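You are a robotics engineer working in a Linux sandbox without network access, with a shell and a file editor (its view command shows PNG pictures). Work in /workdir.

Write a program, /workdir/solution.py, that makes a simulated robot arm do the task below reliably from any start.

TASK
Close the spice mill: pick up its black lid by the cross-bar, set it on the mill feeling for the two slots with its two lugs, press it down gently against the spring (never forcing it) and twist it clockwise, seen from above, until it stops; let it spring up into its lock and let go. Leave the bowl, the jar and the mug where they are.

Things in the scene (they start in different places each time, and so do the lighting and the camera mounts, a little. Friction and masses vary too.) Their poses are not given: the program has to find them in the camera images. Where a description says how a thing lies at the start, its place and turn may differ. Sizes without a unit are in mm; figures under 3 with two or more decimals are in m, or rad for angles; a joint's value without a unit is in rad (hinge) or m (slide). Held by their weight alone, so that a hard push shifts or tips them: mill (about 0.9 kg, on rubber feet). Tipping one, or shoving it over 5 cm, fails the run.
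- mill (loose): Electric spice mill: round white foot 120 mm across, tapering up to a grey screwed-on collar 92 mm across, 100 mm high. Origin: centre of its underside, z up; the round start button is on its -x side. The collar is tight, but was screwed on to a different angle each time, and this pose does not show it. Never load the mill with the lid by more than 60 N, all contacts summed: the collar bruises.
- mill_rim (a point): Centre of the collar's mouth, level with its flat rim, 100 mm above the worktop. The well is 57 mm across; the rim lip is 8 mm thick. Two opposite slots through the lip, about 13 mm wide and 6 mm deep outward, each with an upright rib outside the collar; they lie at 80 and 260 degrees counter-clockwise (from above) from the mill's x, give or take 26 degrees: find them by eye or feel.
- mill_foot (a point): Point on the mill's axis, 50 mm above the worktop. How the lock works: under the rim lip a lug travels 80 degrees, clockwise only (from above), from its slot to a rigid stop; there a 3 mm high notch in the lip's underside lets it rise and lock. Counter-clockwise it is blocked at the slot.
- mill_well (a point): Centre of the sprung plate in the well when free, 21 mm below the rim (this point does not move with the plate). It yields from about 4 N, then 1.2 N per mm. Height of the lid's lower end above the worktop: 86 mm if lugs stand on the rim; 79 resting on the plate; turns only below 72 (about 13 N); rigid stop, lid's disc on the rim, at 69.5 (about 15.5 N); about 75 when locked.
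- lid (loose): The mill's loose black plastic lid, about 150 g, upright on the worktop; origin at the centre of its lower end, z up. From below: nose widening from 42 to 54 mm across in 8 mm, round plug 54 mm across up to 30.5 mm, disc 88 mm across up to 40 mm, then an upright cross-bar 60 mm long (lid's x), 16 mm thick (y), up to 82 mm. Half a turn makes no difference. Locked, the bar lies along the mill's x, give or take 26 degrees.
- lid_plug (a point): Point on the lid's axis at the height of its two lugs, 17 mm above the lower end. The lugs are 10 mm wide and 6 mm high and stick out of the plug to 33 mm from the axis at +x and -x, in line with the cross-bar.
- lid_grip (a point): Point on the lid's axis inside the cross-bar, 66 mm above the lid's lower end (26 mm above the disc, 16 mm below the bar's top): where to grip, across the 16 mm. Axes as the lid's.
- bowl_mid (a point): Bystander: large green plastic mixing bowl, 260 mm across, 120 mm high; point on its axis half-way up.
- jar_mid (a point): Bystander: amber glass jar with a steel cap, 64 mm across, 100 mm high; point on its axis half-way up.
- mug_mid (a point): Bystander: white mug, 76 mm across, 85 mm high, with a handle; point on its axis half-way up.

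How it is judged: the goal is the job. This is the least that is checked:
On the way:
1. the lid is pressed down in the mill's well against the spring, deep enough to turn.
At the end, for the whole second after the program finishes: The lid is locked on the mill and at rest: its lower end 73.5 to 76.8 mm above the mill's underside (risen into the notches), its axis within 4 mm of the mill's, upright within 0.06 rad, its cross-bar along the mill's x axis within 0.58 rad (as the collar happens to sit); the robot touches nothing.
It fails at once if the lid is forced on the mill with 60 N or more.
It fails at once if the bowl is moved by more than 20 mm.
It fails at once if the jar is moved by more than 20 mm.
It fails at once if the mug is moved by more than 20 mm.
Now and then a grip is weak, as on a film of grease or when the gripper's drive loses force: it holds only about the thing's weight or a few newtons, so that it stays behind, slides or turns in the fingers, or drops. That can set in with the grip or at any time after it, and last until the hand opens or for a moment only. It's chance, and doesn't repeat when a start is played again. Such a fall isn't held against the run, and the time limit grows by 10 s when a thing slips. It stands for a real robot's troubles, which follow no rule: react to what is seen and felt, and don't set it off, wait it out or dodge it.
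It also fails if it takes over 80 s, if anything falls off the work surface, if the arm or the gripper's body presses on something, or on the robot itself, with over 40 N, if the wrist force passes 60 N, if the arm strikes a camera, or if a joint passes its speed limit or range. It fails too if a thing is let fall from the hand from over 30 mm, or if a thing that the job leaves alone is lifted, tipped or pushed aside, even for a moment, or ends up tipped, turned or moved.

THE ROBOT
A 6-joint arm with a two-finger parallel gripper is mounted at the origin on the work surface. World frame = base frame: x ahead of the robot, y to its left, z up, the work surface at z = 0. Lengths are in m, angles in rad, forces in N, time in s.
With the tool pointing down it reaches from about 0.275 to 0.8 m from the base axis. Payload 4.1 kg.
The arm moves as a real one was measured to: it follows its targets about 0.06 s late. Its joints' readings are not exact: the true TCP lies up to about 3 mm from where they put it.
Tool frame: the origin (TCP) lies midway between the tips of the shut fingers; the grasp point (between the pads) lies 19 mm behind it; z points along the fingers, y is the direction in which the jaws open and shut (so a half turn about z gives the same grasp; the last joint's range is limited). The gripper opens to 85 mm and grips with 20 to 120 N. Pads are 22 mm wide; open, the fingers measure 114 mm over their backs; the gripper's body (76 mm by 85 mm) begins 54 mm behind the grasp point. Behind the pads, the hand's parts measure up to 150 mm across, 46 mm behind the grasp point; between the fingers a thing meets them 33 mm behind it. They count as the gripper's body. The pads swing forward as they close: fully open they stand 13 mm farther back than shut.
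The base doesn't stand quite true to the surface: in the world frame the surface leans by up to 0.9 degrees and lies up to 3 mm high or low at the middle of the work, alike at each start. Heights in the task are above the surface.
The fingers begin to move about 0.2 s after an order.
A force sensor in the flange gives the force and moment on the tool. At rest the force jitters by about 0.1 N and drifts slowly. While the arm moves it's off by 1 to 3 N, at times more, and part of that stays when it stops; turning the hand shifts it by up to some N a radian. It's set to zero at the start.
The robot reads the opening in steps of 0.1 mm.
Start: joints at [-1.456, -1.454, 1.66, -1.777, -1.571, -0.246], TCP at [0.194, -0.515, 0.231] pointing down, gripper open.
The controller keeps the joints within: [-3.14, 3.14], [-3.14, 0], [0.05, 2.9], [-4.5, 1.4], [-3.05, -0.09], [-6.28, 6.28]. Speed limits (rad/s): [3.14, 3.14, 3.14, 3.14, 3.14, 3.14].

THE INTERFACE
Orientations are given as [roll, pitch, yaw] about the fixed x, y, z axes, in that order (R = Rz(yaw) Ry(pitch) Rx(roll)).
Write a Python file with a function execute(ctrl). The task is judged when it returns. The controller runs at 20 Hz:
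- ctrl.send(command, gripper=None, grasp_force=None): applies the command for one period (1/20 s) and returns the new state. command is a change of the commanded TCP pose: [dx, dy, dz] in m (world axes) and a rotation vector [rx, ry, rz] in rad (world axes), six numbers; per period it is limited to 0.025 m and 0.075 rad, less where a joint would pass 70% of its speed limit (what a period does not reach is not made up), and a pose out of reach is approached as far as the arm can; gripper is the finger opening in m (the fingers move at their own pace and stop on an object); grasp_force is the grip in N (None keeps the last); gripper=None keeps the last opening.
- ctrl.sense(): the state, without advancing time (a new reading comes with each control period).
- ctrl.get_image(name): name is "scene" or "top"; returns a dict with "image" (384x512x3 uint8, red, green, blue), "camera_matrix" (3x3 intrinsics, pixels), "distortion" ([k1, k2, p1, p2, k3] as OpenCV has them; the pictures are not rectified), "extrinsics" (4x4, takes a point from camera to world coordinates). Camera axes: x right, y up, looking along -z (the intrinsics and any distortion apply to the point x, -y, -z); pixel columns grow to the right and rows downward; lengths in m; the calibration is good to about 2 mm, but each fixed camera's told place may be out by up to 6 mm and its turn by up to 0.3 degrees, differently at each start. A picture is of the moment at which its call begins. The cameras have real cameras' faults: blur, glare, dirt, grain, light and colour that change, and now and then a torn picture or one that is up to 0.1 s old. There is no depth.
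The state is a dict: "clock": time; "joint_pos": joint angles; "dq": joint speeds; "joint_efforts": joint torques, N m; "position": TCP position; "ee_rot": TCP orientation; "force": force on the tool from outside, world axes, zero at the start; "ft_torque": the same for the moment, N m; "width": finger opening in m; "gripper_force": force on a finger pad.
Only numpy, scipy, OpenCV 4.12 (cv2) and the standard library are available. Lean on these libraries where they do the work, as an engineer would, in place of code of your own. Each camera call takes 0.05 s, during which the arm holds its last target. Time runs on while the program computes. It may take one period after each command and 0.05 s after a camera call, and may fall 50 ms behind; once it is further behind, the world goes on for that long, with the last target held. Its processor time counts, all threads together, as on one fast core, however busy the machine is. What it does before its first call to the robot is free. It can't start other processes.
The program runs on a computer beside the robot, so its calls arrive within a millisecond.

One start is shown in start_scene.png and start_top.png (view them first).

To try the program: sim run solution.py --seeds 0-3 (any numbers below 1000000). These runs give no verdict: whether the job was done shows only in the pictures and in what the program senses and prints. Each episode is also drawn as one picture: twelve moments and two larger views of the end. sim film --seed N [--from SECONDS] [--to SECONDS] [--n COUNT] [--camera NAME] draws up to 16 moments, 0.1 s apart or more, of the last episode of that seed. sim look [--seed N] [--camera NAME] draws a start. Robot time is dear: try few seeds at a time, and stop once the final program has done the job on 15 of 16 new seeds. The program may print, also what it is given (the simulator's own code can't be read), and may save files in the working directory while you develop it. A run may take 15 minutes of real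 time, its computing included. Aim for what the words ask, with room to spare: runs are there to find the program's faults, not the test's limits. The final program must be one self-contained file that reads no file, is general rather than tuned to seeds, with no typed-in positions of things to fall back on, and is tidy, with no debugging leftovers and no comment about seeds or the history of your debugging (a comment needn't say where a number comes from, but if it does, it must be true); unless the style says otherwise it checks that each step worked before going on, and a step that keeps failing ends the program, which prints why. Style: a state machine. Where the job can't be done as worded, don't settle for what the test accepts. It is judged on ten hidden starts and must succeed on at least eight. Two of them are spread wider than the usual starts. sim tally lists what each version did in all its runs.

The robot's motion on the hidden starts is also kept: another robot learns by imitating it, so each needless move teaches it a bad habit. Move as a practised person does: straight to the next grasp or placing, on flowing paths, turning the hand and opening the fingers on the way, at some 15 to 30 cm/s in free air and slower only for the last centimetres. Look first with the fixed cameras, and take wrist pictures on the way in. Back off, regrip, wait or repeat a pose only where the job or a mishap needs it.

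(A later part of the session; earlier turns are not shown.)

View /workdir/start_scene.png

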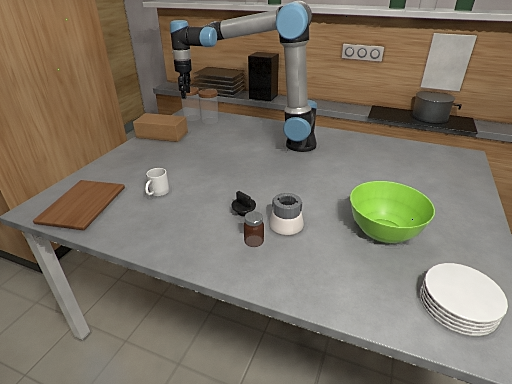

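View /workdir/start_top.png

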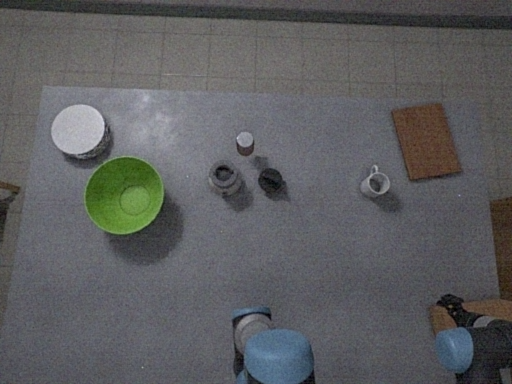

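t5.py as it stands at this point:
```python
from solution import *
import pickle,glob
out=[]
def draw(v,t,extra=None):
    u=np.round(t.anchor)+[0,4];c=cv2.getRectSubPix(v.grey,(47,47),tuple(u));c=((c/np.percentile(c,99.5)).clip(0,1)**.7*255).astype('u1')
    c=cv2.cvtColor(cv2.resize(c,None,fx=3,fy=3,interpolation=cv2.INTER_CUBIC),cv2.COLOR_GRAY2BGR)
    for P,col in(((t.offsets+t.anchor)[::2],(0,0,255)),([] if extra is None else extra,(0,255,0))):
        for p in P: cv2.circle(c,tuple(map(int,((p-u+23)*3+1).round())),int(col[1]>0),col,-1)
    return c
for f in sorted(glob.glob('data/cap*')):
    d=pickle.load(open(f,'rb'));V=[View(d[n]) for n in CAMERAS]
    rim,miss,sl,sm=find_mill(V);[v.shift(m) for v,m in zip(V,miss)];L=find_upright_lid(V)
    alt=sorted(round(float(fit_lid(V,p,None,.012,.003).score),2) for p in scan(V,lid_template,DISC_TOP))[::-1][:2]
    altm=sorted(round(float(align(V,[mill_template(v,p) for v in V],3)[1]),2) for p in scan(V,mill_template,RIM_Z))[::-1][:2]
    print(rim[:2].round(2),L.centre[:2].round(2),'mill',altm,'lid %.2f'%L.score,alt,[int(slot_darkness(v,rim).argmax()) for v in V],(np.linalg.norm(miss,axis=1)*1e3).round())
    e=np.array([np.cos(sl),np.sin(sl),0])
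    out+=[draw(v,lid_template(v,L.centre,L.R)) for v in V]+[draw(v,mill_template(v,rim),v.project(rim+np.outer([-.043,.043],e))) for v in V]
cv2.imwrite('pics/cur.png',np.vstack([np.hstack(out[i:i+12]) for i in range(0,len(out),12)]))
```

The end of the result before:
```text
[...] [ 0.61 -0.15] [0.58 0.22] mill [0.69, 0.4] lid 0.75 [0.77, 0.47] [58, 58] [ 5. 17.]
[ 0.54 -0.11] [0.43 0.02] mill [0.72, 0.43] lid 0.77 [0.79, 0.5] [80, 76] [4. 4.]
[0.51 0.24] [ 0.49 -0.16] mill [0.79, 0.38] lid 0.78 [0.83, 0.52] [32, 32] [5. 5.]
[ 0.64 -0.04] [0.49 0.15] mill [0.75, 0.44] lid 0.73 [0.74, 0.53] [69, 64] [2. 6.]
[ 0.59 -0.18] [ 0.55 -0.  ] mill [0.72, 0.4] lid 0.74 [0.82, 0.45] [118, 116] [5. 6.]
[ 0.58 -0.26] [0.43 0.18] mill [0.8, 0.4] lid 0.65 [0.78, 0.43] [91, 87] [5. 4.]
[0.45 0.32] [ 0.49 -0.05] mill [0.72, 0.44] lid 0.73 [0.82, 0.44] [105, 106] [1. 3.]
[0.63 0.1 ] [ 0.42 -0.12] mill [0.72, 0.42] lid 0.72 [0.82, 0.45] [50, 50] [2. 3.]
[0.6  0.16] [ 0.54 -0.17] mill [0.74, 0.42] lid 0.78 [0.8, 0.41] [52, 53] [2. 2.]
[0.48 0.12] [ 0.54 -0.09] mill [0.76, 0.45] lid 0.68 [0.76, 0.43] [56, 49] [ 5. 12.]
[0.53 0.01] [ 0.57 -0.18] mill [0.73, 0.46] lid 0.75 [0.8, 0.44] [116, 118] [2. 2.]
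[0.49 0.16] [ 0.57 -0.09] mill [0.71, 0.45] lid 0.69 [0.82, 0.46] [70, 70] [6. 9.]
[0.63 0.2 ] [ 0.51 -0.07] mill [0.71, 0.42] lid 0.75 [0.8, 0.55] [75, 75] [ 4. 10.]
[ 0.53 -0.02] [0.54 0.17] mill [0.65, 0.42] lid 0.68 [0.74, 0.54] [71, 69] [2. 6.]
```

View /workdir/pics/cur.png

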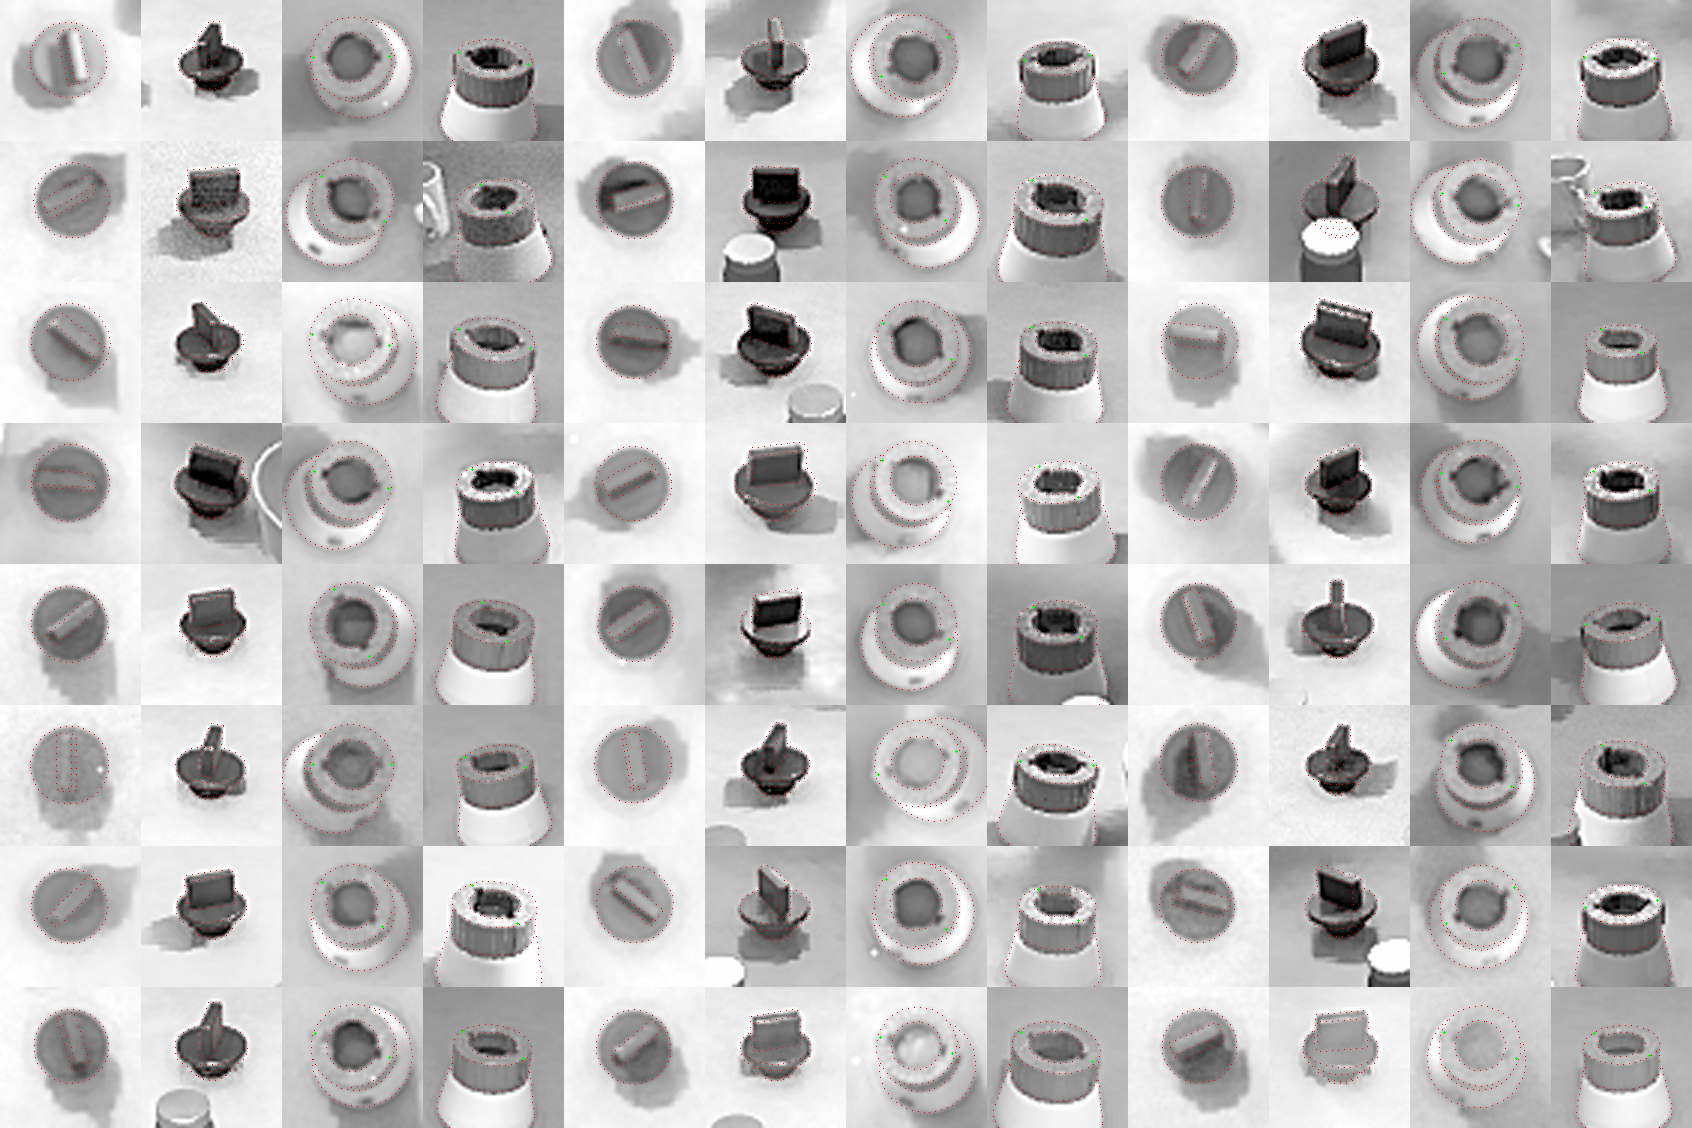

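```bash
cd /workdir; sim run solution.py --seeds 200-215 > final.txt; grep -v -E "drawn|printed" final.txt; sim tally | tail -2
```

```bash
cd /workdir; sed -n '1,75p;215,500p' solution.py
```

```text
seed 200: ran (15.27 s, 0.17 s of it while the program computed)
  peaks (forces smoothed over 0.04 s; joint_speed as a share of its limit): {'wrist_N': 18.74, 'joint_speed': 0.46}
    The lid is locked on the mill.
seed 201: ran (15.63 s, 0.13 s of it while the program computed)
  peaks (forces smoothed over 0.04 s; joint_speed as a share of its limit): {'wrist_N': 20.04, 'joint_speed': 0.39}
    The lid is locked on the mill.
seed 202: ran (17.81 s, 0.16 s of it while the program computed)
  peaks (forces smoothed over 0.04 s; joint_speed as a share of its limit): {'wrist_N': 16.46, 'joint_speed': 0.56}
    the lid is not safely held; next: put_back
    The lid is locked on the mill.
seed 203: ran (15.71 s, 0.16 s of it while the program computed)
  peaks (forces smoothed over 0.04 s; joint_speed as a share of its limit): {'wrist_N': 19.65, 'joint_speed': 0.31}
    The lid is locked on the mill.
seed 204: ran (17.21 s, 0.11 s of it while the program computed)
  peaks (forces smoothed over 0.04 s; joint_speed as a share of its limit): {'wrist_N': 17.36, 'joint_speed': 0.31}
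    The lid is locked on the mill.
seed 205: ran (17.7 s, 0.15 s of it while the program computed)
  peaks (forces smoothed over 0.04 s; joint_speed as a share of its limit): {'wrist_N': 18.82, 'joint_speed': 0.31}
    The lid is locked on the mill.
seed 206: ran (15.77 s, 0.28 s of it while the program computed)
  peaks (forces smoothed over 0.04 s; joint_speed as a share of its limit): {'wrist_N': 18.13, 'joint_speed': 0.38}
    The lid is locked on the mill.
seed 207: ran (16.12 s, 0.23 s of it while the program computed)
  peaks (forces smoothed over 0.04 s; joint_speed as a share of its limit): {'wrist_N': 19.97, 'joint_speed': 0.41}
    The lid is locked on the mill.
seed 208: ran (15.08 s, 0.18 s of it while the program computed)
  peaks (forces smoothed over 0.04 s; joint_speed as a share of its limit): {'wrist_N': 18.06, 'joint_speed': 0.48}
    The lid is locked on the mill.
seed 209: ran (16.07 s, 0.17 s of it while the program computed)
  peaks (forces smoothed over 0.04 s; joint_speed as a share of its limit): {'wrist_N': 18.17, 'joint_speed': 0.31}
    The lid is locked on the mill.
seed 210: ran (17.46 s, 0.16 s of it while the program computed)
  peaks (forces smoothed over 0.04 s; joint_speed as a share of its limit): {'wrist_N': 19.52, 'joint_speed': 0.31}
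    The lid is locked on the mill.
seed 211: ran (15.35 s, 0.15 s of it while the program computed)
  peaks (forces smoothed over 0.04 s; joint_speed as a share of its limit): {'wrist_N': 17.5, 'joint_speed': 0.32}
    The lid is locked on the mill.
seed 212: ran (15.15 s, 0.15 s of it while the program computed)
  peaks (forces smoothed over 0.04 s; joint_speed as a share of its limit): {'wrist_N': 16.3, 'joint_speed': 0.33}
    The lid is locked on the mill.
seed 213: ran (16.05 s, 0.15 s of it while the program computed)
  peaks (forces smoothed over 0.04 s; joint_speed as a share of its limit): {'wrist_N': 17.72, 'joint_speed': 0.31}
    The lid is locked on the mill.
seed 214: ran (15.56 s, 0.21 s of it while the program computed)
  peaks (forces smoothed over 0.04 s; joint_speed as a share of its limit): {'wrist_N': 18.55, 'joint_speed': 0.36}
    The lid is locked on the mill.
seed 215: ran (15.95 s, 0.2 s of it while the program computed)
  peaks (forces smoothed over 0.04 s; joint_speed as a share of its limit): {'wrist_N': 18.6, 'joint_speed': 0.39}
    The lid is locked on the mill.
16 run
version 14, drop.py: 2 runs, on seeds 24,26; peak wrist force 19 N, highest fall 30 mm, largest shift of a thing to be left alone 0 mm
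version 15, solution.py as it stands: 16 runs, on seeds 200-215; peak wrist force 20 N, highest fall 0 mm, largest shift of a thing to be left alone 0 mm
```

```text
"""Close the spice mill: pick up the lid, feel it into the slots, press, twist and let it lock.

All poses are in the worktop's frame: the base frame, levelled to the work surface.
"""
from collections import Counter, deque, namedtuple

import cv2
import numpy as np
from scipy.ndimage import gaussian_filter1d
from scipy.spatial.transform import Rotation

MM, DEG, DT = 0.001, np.pi / 180, 0.05
UP = np.array([0.0, 0.0, 1.0])
CAMERAS = ("top", "scene")

# The work surface in the base frame, measured by touching it with the fingertips.
WORKTOP_R = Rotation.from_rotvec([0.0123, 0.0025, 0.0]).as_matrix()
WORKTOP_ORIGIN = np.array([0.0, 0.0, 2.5 * MM])

# Round parts as (lower z, lower radius, upper z, upper radius), from below.
LID_PARTS = [(0.0, 0.021, 0.008, 0.027), (0.008, 0.027, 0.0305, 0.027), (0.0305, 0.044, 0.040, 0.044)]
MILL_PARTS = [(0.004, 0.060, 0.064, 0.048), (0.064, 0.046, 0.100, 0.046)]
DISC_TOP, DISC_RADIUS = 0.040, 0.044
BAR_TOP, BAR_LENGTH, BAR_WIDTH = 0.082, 0.060, 0.016
RIM_Z, WELL_RADIUS = 0.100, 0.0285
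# How a tipped lid can rest, on nose and disc or on disc and bar: (tilt of its axis, height of its disc's top).
TIPPED = [(53 * DEG, 0.041), (130 * DEG, 0.0335)]


def flat(v):
    return v * (1.0, 1.0, 0.0)


def yaw_matrix(yaw):
    return Rotation.from_rotvec(yaw * UP).as_matrix()


def nearest_half_turn(angle, reference):
    return reference + (angle - reference + np.pi / 2) % np.pi - np.pi / 2


# ---------------------------------------------------------------- seeing

class View:
    """One camera's rectified picture, its edge fields and its projection."""

    def __init__(self, frames):
        shot = frames[0]
        K = shot["camera_matrix"]
        stack = np.array([cv2.cvtColor(f["image"].astype(np.float32), cv2.COLOR_RGB2GRAY) for f in frames])
        # Leaving out each pixel's extremes removes a torn frame and some grain.
        grey = (stack.sum(0) - stack.max(0) - stack.min(0)) / (len(stack) - 2)
        maps = cv2.initUndistortRectifyMap(K, shot["distortion"], None, K, grey.shape[::-1], cv2.CV_32FC1)
        self.grey = cv2.remap(grey, *maps, cv2.INTER_CUBIC, borderMode=cv2.BORDER_REPLICATE).clip(0)
        pose = np.eye(4)
        pose[:3, :3] = WORKTOP_R.T @ shot["extrinsics"][:3, :3]
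        pose[:3, 3] = self.eye = WORKTOP_R.T @ (shot["extrinsics"][:3, 3] - WORKTOP_ORIGIN)
        self.P = K @ np.diag([1.0, -1.0, -1.0]) @ np.linalg.inv(pose)[:3]
        self.coarse, self.sharp = edge_field(self.grey, 1.1, 1.0), edge_field(self.grey, 0.6, 0.6)
        self.slope = gradient(cv2.GaussianBlur(self.grey, (0, 0), 0.6))     # unflattened, for measuring

    def shift(self, offset):
        """Correct the camera's told place."""
        self.eye = self.eye + offset
        self.P[:, 3] -= self.P[:, :3] @ offset

    def project(self, points):
        h = points @ self.P[:, :3].T + self.P[:, 3]
        return h[..., :2] / h[..., 2:]

    def ray(self, pixel):
        d = np.linalg.solve(self.P[:, :3], np.r_[pixel, 1.0])
        return d / np.linalg.norm(d)

    def on_level(self, pixel, z):
    foot, collar = (round_solid(to_pixels, view.eye - origin, part) for part in MILL_PARTS)
    mouth = hull(to_pixels(ring(WELL_RADIUS, RIM_Z)))
    points, normals, solid, _ = visible_edges([(foot[0], []), collar, (mouth, [])])
    on_foot = (solid == 1) & (depth_inside(collar[0], points) < 0.1) & (depth_inside(foot[0], points) > 1.5)
    return Template(view.project(rim), points, normals, on_foot | (solid == 2), np.where(solid == 2, 2.5, 1.0))


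def scan(views, template_at, z, count=4):
    """The places within reach where a round model fits both pictures best."""
    tile, step = 0.2, 0.008
    offsets = np.pad(grid((tile - step) / 2, step), ((0, 0), (0, 1)))
    middles = [np.array([x, y, z]) for x in (0.33, 0.53, 0.73) for y in np.arange(-2, 3) * tile]
    places = np.vstack([m + offsets for m in middles])
    scores = np.concatenate([sum(template_at(v, m).score(v.coarse, v.project(m + offsets), stride=4)
                                 for v in views) for m in middles])
    found = []
    for _ in range(count):
        found.append(places[scores.argmax()])
        scores[np.linalg.norm(places - found[-1], axis=1) < 0.04] = -np.inf
    return found


def align(views, templates, reach):
    """Slide each camera's template to its best pixel within reach; returns the pixels and the mean score."""
    anchors = [t.anchor + grid(reach, 1.0) for t in templates]
    scores = [t.score(v.coarse, a, stride=2) for v, t, a in zip(views, templates, anchors)]
    return [a[s.argmax()] for a, s in zip(anchors, scores)], np.mean([s.max() for s in scores])


def polish(view, template, pixel):
    """A template's best pixel near the given one, to a fifth of a pixel."""
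    for half, step in ((1.2, 0.6), (0.4, 0.2)):
        anchors = pixel + grid(half, step)
        pixel = anchors[template.score(view.slope, anchors, mode=cv2.INTER_CUBIC).argmax()]
    return pixel


def triangulate(views, pixels, z):
    """The point at height z that is closest to the rays through the pixels."""
    A = [np.eye(3) - np.outer(d, d) for d in (v.ray(p) for v, p in zip(views, pixels))]
    b = [a @ (v.eye - z * UP) for a, v in zip(A, views)]
    return np.r_[np.linalg.lstsq(np.vstack(A)[:, :2], np.concatenate(b), rcond=None)[0], z]


def find_mill(views):
    """The mill's mouth, each camera's miss of it, the slots' direction and the score."""
    fits = [align(views, [mill_template(v, p) for v in views], 3) for p in scan(views, mill_template, RIM_Z)]
    pixels, score = max(fits, key=lambda fit: fit[1])
    templates = [mill_template(v, triangulate(views, pixels, RIM_Z)) for v in views]
    pixels = [polish(v, t, p) for v, t, p in zip(views, templates, align(views, templates, 3)[0])]
    rim = triangulate(views, pixels, RIM_Z)
    seen = [v.on_level(p, RIM_Z) for v, p in zip(views, pixels)]
    darkness = sum(slot_darkness(v, r) for v, r in zip(views, seen))
    return rim, [rim - r for r in seen], darkness.argmax() * DEG, score


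def slot_darkness(view, rim):
    """For each degree of a half turn, how much the lip is notched on both sides of the mouth."""
    def brightness(*radii):
        points = np.array([ring(r, 0.0, 360) for r in radii]) + rim
        return sample(view.grey, view.project(points), cv2.INTER_CUBIC).mean(0)

    contrast = np.median(brightness(0.038, 0.040)) - np.median(brightness(0.020, 0.024))
    lip = brightness(0.031, 0.0325, 0.034).reshape(2, 180).sum(0) / max(contrast, 5.0)
    return gaussian_filter1d(lip, 20, mode="wrap") - gaussian_filter1d(lip, 5, mode="wrap")


LidPose = namedtuple("LidPose", "score centre R")       # centre: the middle of the disc's top


def fit_lid(views, centre, R, half, step, levels=(0.0,), stride=2, sharp=False):
    """The lid's best place, for one orientation, on a grid about a centre and in all views at once."""
    level_grid = np.pad(grid(half, step), ((0, 0), (0, 1)))
    places = np.vstack([centre + level_grid + z * UP for z in levels])
    scores = sum(lid_template(v, centre, R).score(v.sharp if sharp else v.coarse, v.project(places), stride)
                 for v in views)
    return LidPose(scores.max() / len(views), places[scores.argmax()], R)


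def best(poses):
    return max(poses, key=lambda pose: pose.score, default=LidPose(0.0, np.zeros(3), np.eye(3)))


def refine_lid(views, pose, turn_axes, levels=(0.0,)):
    """Climb to the best fit, turning the lid about the given axes of its own in ever smaller steps."""
    def fit(R, half):
        return fit_lid(views, pose.centre, R, half, 1.5 * MM, levels, stride=1, sharp=True)

    pose = fit(pose.R, 6 * MM)
    for step in np.array([10, 6, 3, 2]) * DEG:
        for axis in turn_axes:
            turned = [pose.R @ Rotation.from_rotvec(way * step * axis).as_matrix() for way in (-1, 1)]
            pose = best([pose] + [fit(R, 3 * MM) for R in turned])
    return pose._replace(score=fit_lid(views, pose.centre, pose.R, 1.5 * MM, 1.5 * MM).score)


def find_upright_lid(views):
    """The lid standing on the worktop, anywhere within reach."""
    centre = best(fit_lid(views, p, None, 12 * MM, 3 * MM) for p in scan(views, lid_template, DISC_TOP)).centre
    pose = best(fit_lid(views, centre, yaw_matrix(a), 9 * MM, 3 * MM) for a in np.arange(0, 180, 15) * DEG)
    pose = refine_lid(views, pose, [UP])
    pixels = [polish(v, lid_template(v, pose.centre, pose.R), v.project(pose.centre)) for v in views]
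    return pose._replace(centre=triangulate(views, pixels, DISC_TOP))


def leaning(tilt, directions):
    """Orientations of a lid whose axis leans by a tilt, all round and at every turn of its bar."""
    return Rotation.from_euler("ZYZ", [(way, tilt, roll) for way in np.arange(directions) * 2 * np.pi / directions
                                       for roll in np.arange(0, 180, 30) * DEG]).as_matrix()


def find_fallen_lid(views, fell_at, rim):
    """The lid after a fall: upright, tipped over near where it fell, or caught on the mill."""
    poses = [find_upright_lid(views)]
    if poses[0].score > 0.66:
        return poses[0]
    for tilt, z in TIPPED:
        rough = [fit_lid(views, flat(fell_at) + z * UP, R, 0.16, 10 * MM, stride=5) for R in leaning(tilt, 14)]
        rough.sort(key=lambda pose: -pose.score)
        pose = best(fit_lid(views, p.centre, p.R, 8 * MM, 2 * MM) for p in rough[:12])
        poses.append(refine_lid(views, pose, np.eye(3)))
    poses = [pose for pose in poses if np.linalg.norm(flat(pose.centre - rim)) > 0.07]
    if np.linalg.norm(flat(fell_at - rim)) < 0.1:
        turns = np.concatenate([leaning(0.0, 1), leaning(14 * DEG, 6), leaning(30 * DEG, 10)])
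        pose = best(fit_lid(views, rim + 0.03 * UP, R, 28 * MM, 4 * MM, np.arange(-10, 11, 5) * MM, 4) for R in turns)
        poses.append(refine_lid(views, pose, np.eye(3), np.array([-1.5, 0.0, 1.5]) * MM))
    return best(poses)


# ---------------------------------------------------------------- moving and feeling

SPEED, TURN_RATE, RAMP_TIME = 0.29, 1.3, 0.45
INNER_REACH = 0.33          # paths keep this far from the base's axis
OPENING, GRIP_FORCE = 0.046, 50.0
LEVER = 0.315               # from the force sensor to the held lid's plug
TOOL_FLIP = np.diag([1.0, -1.0, -1.0])      # from the lid's axes to those of the hand holding it


def rotation_between(R0, R1):
    return Rotation.from_matrix(R1 @ R0.T).as_rotvec()


def heading(R):
    return np.arctan2(R[1, 0], R[0, 0])


def beyond(value, band):
    """The part of a value that lies outside a dead band."""
    return value - np.clip(value, -band, band)


def duration(move, turn=0.0):
    cruise = max(np.linalg.norm(move) / SPEED, np.linalg.norm(turn) / TURN_RATE)
    return cruise + RAMP_TIME if cruise > RAMP_TIME else max(2 * np.sqrt(cruise * RAMP_TIME), 4 * DT)


def ease(t, start, end):
    """Progress from 0 to 1 between two times: smooth ramps with a steady speed between."""
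    span = end - start
    ramp, t = min(RAMP_TIME, span / 2), np.clip(t - start, 0, span)
    s = min(t, span - t)
    covered = s / 2 - ramp / (2 * np.pi) * np.sin(np.pi * s / ramp) if s < ramp else s - ramp / 2
    return covered / (span - ramp) if t < span / 2 else 1 - covered / (span - ramp)


def swing(origin, move, start, end):
    """Legs for a move, bowed outward if the straight line would pass too near the robot's base."""
    line = flat(origin + np.linspace(0, 1, 11)[:, None] * move)
    nearest = min(line[2:-2], key=np.linalg.norm)
    bow = nearest * max(INNER_REACH / np.linalg.norm(nearest) - 1, 0.0)
    middle = (start + end) / 2
    return [(move, start, end), (bow, start, middle), (-bow, middle, end)]


class Arm:
    """The robot in the worktop's frame, with its commanded pose and tared wrist loads."""

    def __init__(self, ctrl):
        self.ctrl = ctrl
        self.opening = None
        self.loads = deque(maxlen=3)
        self.zero = np.zeros(6)
        self.R, self.yaw = TOOL_FLIP, 0.0       # the yaw is counted on through whole turns
        self._stand_still()

    def _stand_still(self):
        """Read the robot at rest, and take its pose as the commanded one."""
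        state = self.ctrl.sense()
        self._read(state)
        self.target = WORKTOP_R.T @ (state["position"] - WORKTOP_ORIGIN)
        self._orient(WORKTOP_R.T @ Rotation.from_euler("xyz", state["ee_rot"]).as_matrix())

    def _orient(self, R):
        self.yaw += (heading(R) - heading(self.R) + np.pi) % (2 * np.pi) - np.pi
        self.R = R

    def _read(self, state):
        self.width, self.pad_force = state["width"], state["gripper_force"]
        self.loads.append(np.r_[WORKTOP_R.T @ state["force"], WORKTOP_R.T @ state["ft_torque"]])

    def tare(self):
        self.zero = np.mean(self.loads, 0)

    @property
    def push(self):
        """Upward force on the tool."""
        return self.loads[-1][2] - self.zero[2]

    @property
    def mean_push(self):
        return np.mean(self.loads, 0)[2] - self.zero[2]

    @property
    def drag(self):
        """Moment against a clockwise turn."""
        return self.loads[-1][5] - self.zero[5]

    @property
    def side_load(self):
        """Level force on the lid, from the moments: they drift far less than the forces as the hand turns."""
        moment = self.loads[-1][3:] - self.zero[3:]
        return np.array([-moment[1], moment[0], 0.0]) / LEVER

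    @property
    def empty(self):
        return self.width < BAR_WIDTH / 2

    @property
    def on_bar(self):
        return abs(self.width - BAR_WIDTH) < 2.5 * MM

    @property
    def firm(self):
        return self.on_bar and self.pad_force > 0.85 * GRIP_FORCE

    def look(self, camera, count):
        frames = []
        for _ in range(count):
            frames.append(self.ctrl.get_image(camera))
            self._stand_still()
        return View(frames)

    def step(self, move=np.zeros(3), turn=np.zeros(3)):
        self.target = self.target + move
        self._orient(Rotation.from_rotvec(turn).as_matrix() @ self.R)
        self._read(self.ctrl.send(np.r_[WORKTOP_R @ move, WORKTOP_R @ turn], self.opening, GRIP_FORCE))

    def feel(self, move, turn=0.0, slack=0.5):
        """One small move and turn about the vertical, giving way to side loads above the slack."""
        load = self.side_load
        size = np.linalg.norm(load)
        give = load / max(size, slack) * min(0.12 * beyond(size, slack), 0.6) * MM
        self.step(move + give, turn * UP)

    def wait(self, done, seconds):
        for _ in range(round(seconds / DT)):
            if done():
                break
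            self.step()
        return done()

    def glide(self, legs, turn=(np.zeros(3), 0.0, DT), alarm=None, close_ahead=None):
        """Blend overlapping legs (vector, start time, end time) and a turn into one flowing move.

        Returns False if the alarm goes off on the way, after braking, or backing off from a bump.
        """
        end = max(leg[2] for leg in legs + [turn])
        for t in np.arange(0, end, DT):
            def share(vector, start, stop):
                return vector * (ease(t + DT, start, stop) - ease(t, start, stop))

            if close_ahead and t > end - close_ahead:
                self.opening = 0.0
            move, spin = sum(share(*leg) for leg in legs), share(*turn)
            self.step(move, spin)
            if alarm and alarm():
                for rest in (-1.5, -0.5, 0.0) if self.bumped() else (0.75, 0.5, 0.25):
                    self.step(move * rest, spin * rest)
                return False
        return True

    def shift(self, move, alarm=None):
        return self.glide([(move, 0.0, duration(move))], alarm=alarm)

    def bumped(self):
        return abs(self.push) > 9.0 or np.linalg.norm(self.side_load) > 5.0
```

```bash
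cd /workdir; python3 - <<'E'
import cv2,numpy as np,re
fs=re.findall(r'picture: (\S+)',open('final.txt').read())
o=[cv2.resize(cv2.imread(f)[675:,600:][110:310,150:450],None,fx=1.5,fy=1.5,interpolation=cv2.INTER_CUBIC) for f in fs]
cv2.imwrite('pics/cur.png',np.vstack([np.hstack(o[i:i+4]) for i in range(0,16,4)]))
E
sed -n '500,$p' solution.py | grep -n -i -E "seed|debug|ctrl.mark|open\(" ; wc -l solution.py
```

View /workdir/pics/cur.png

```text
908 solution.py
```

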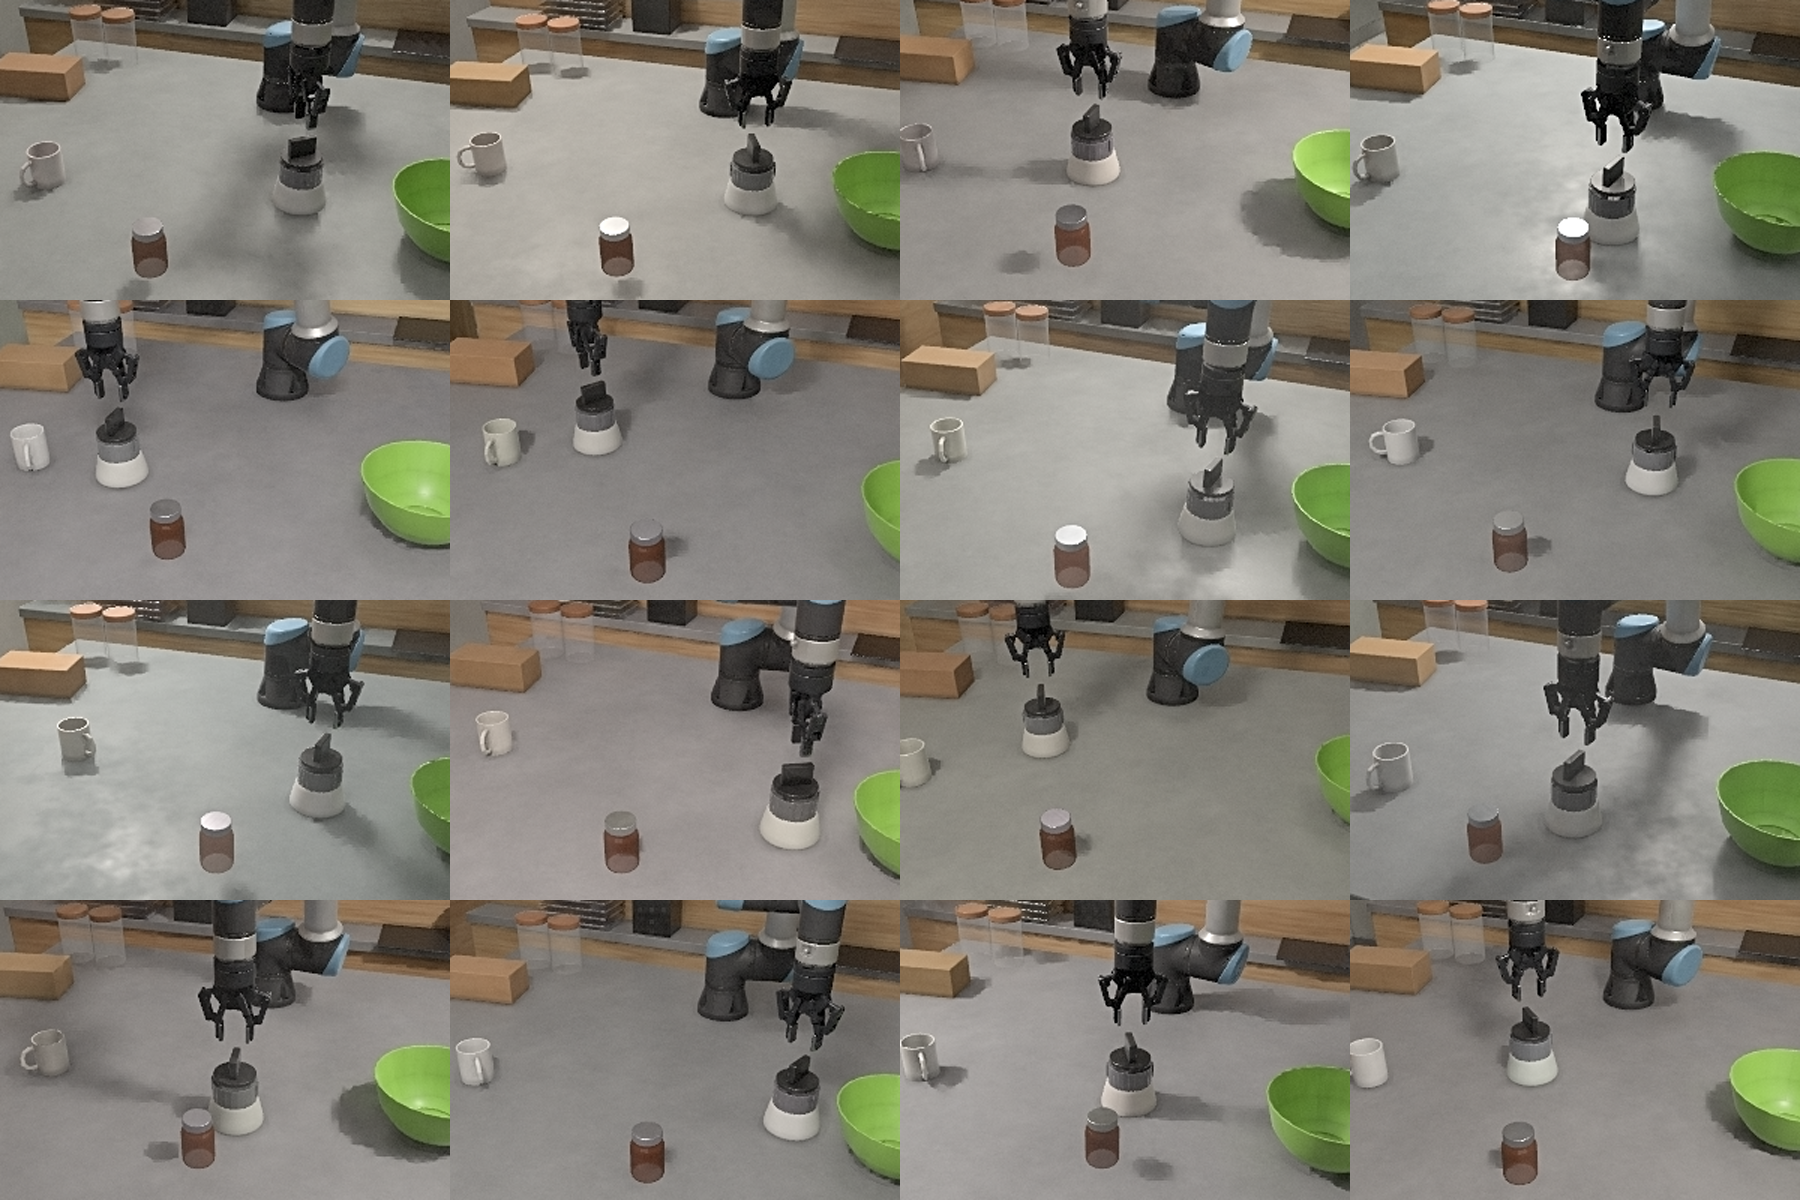

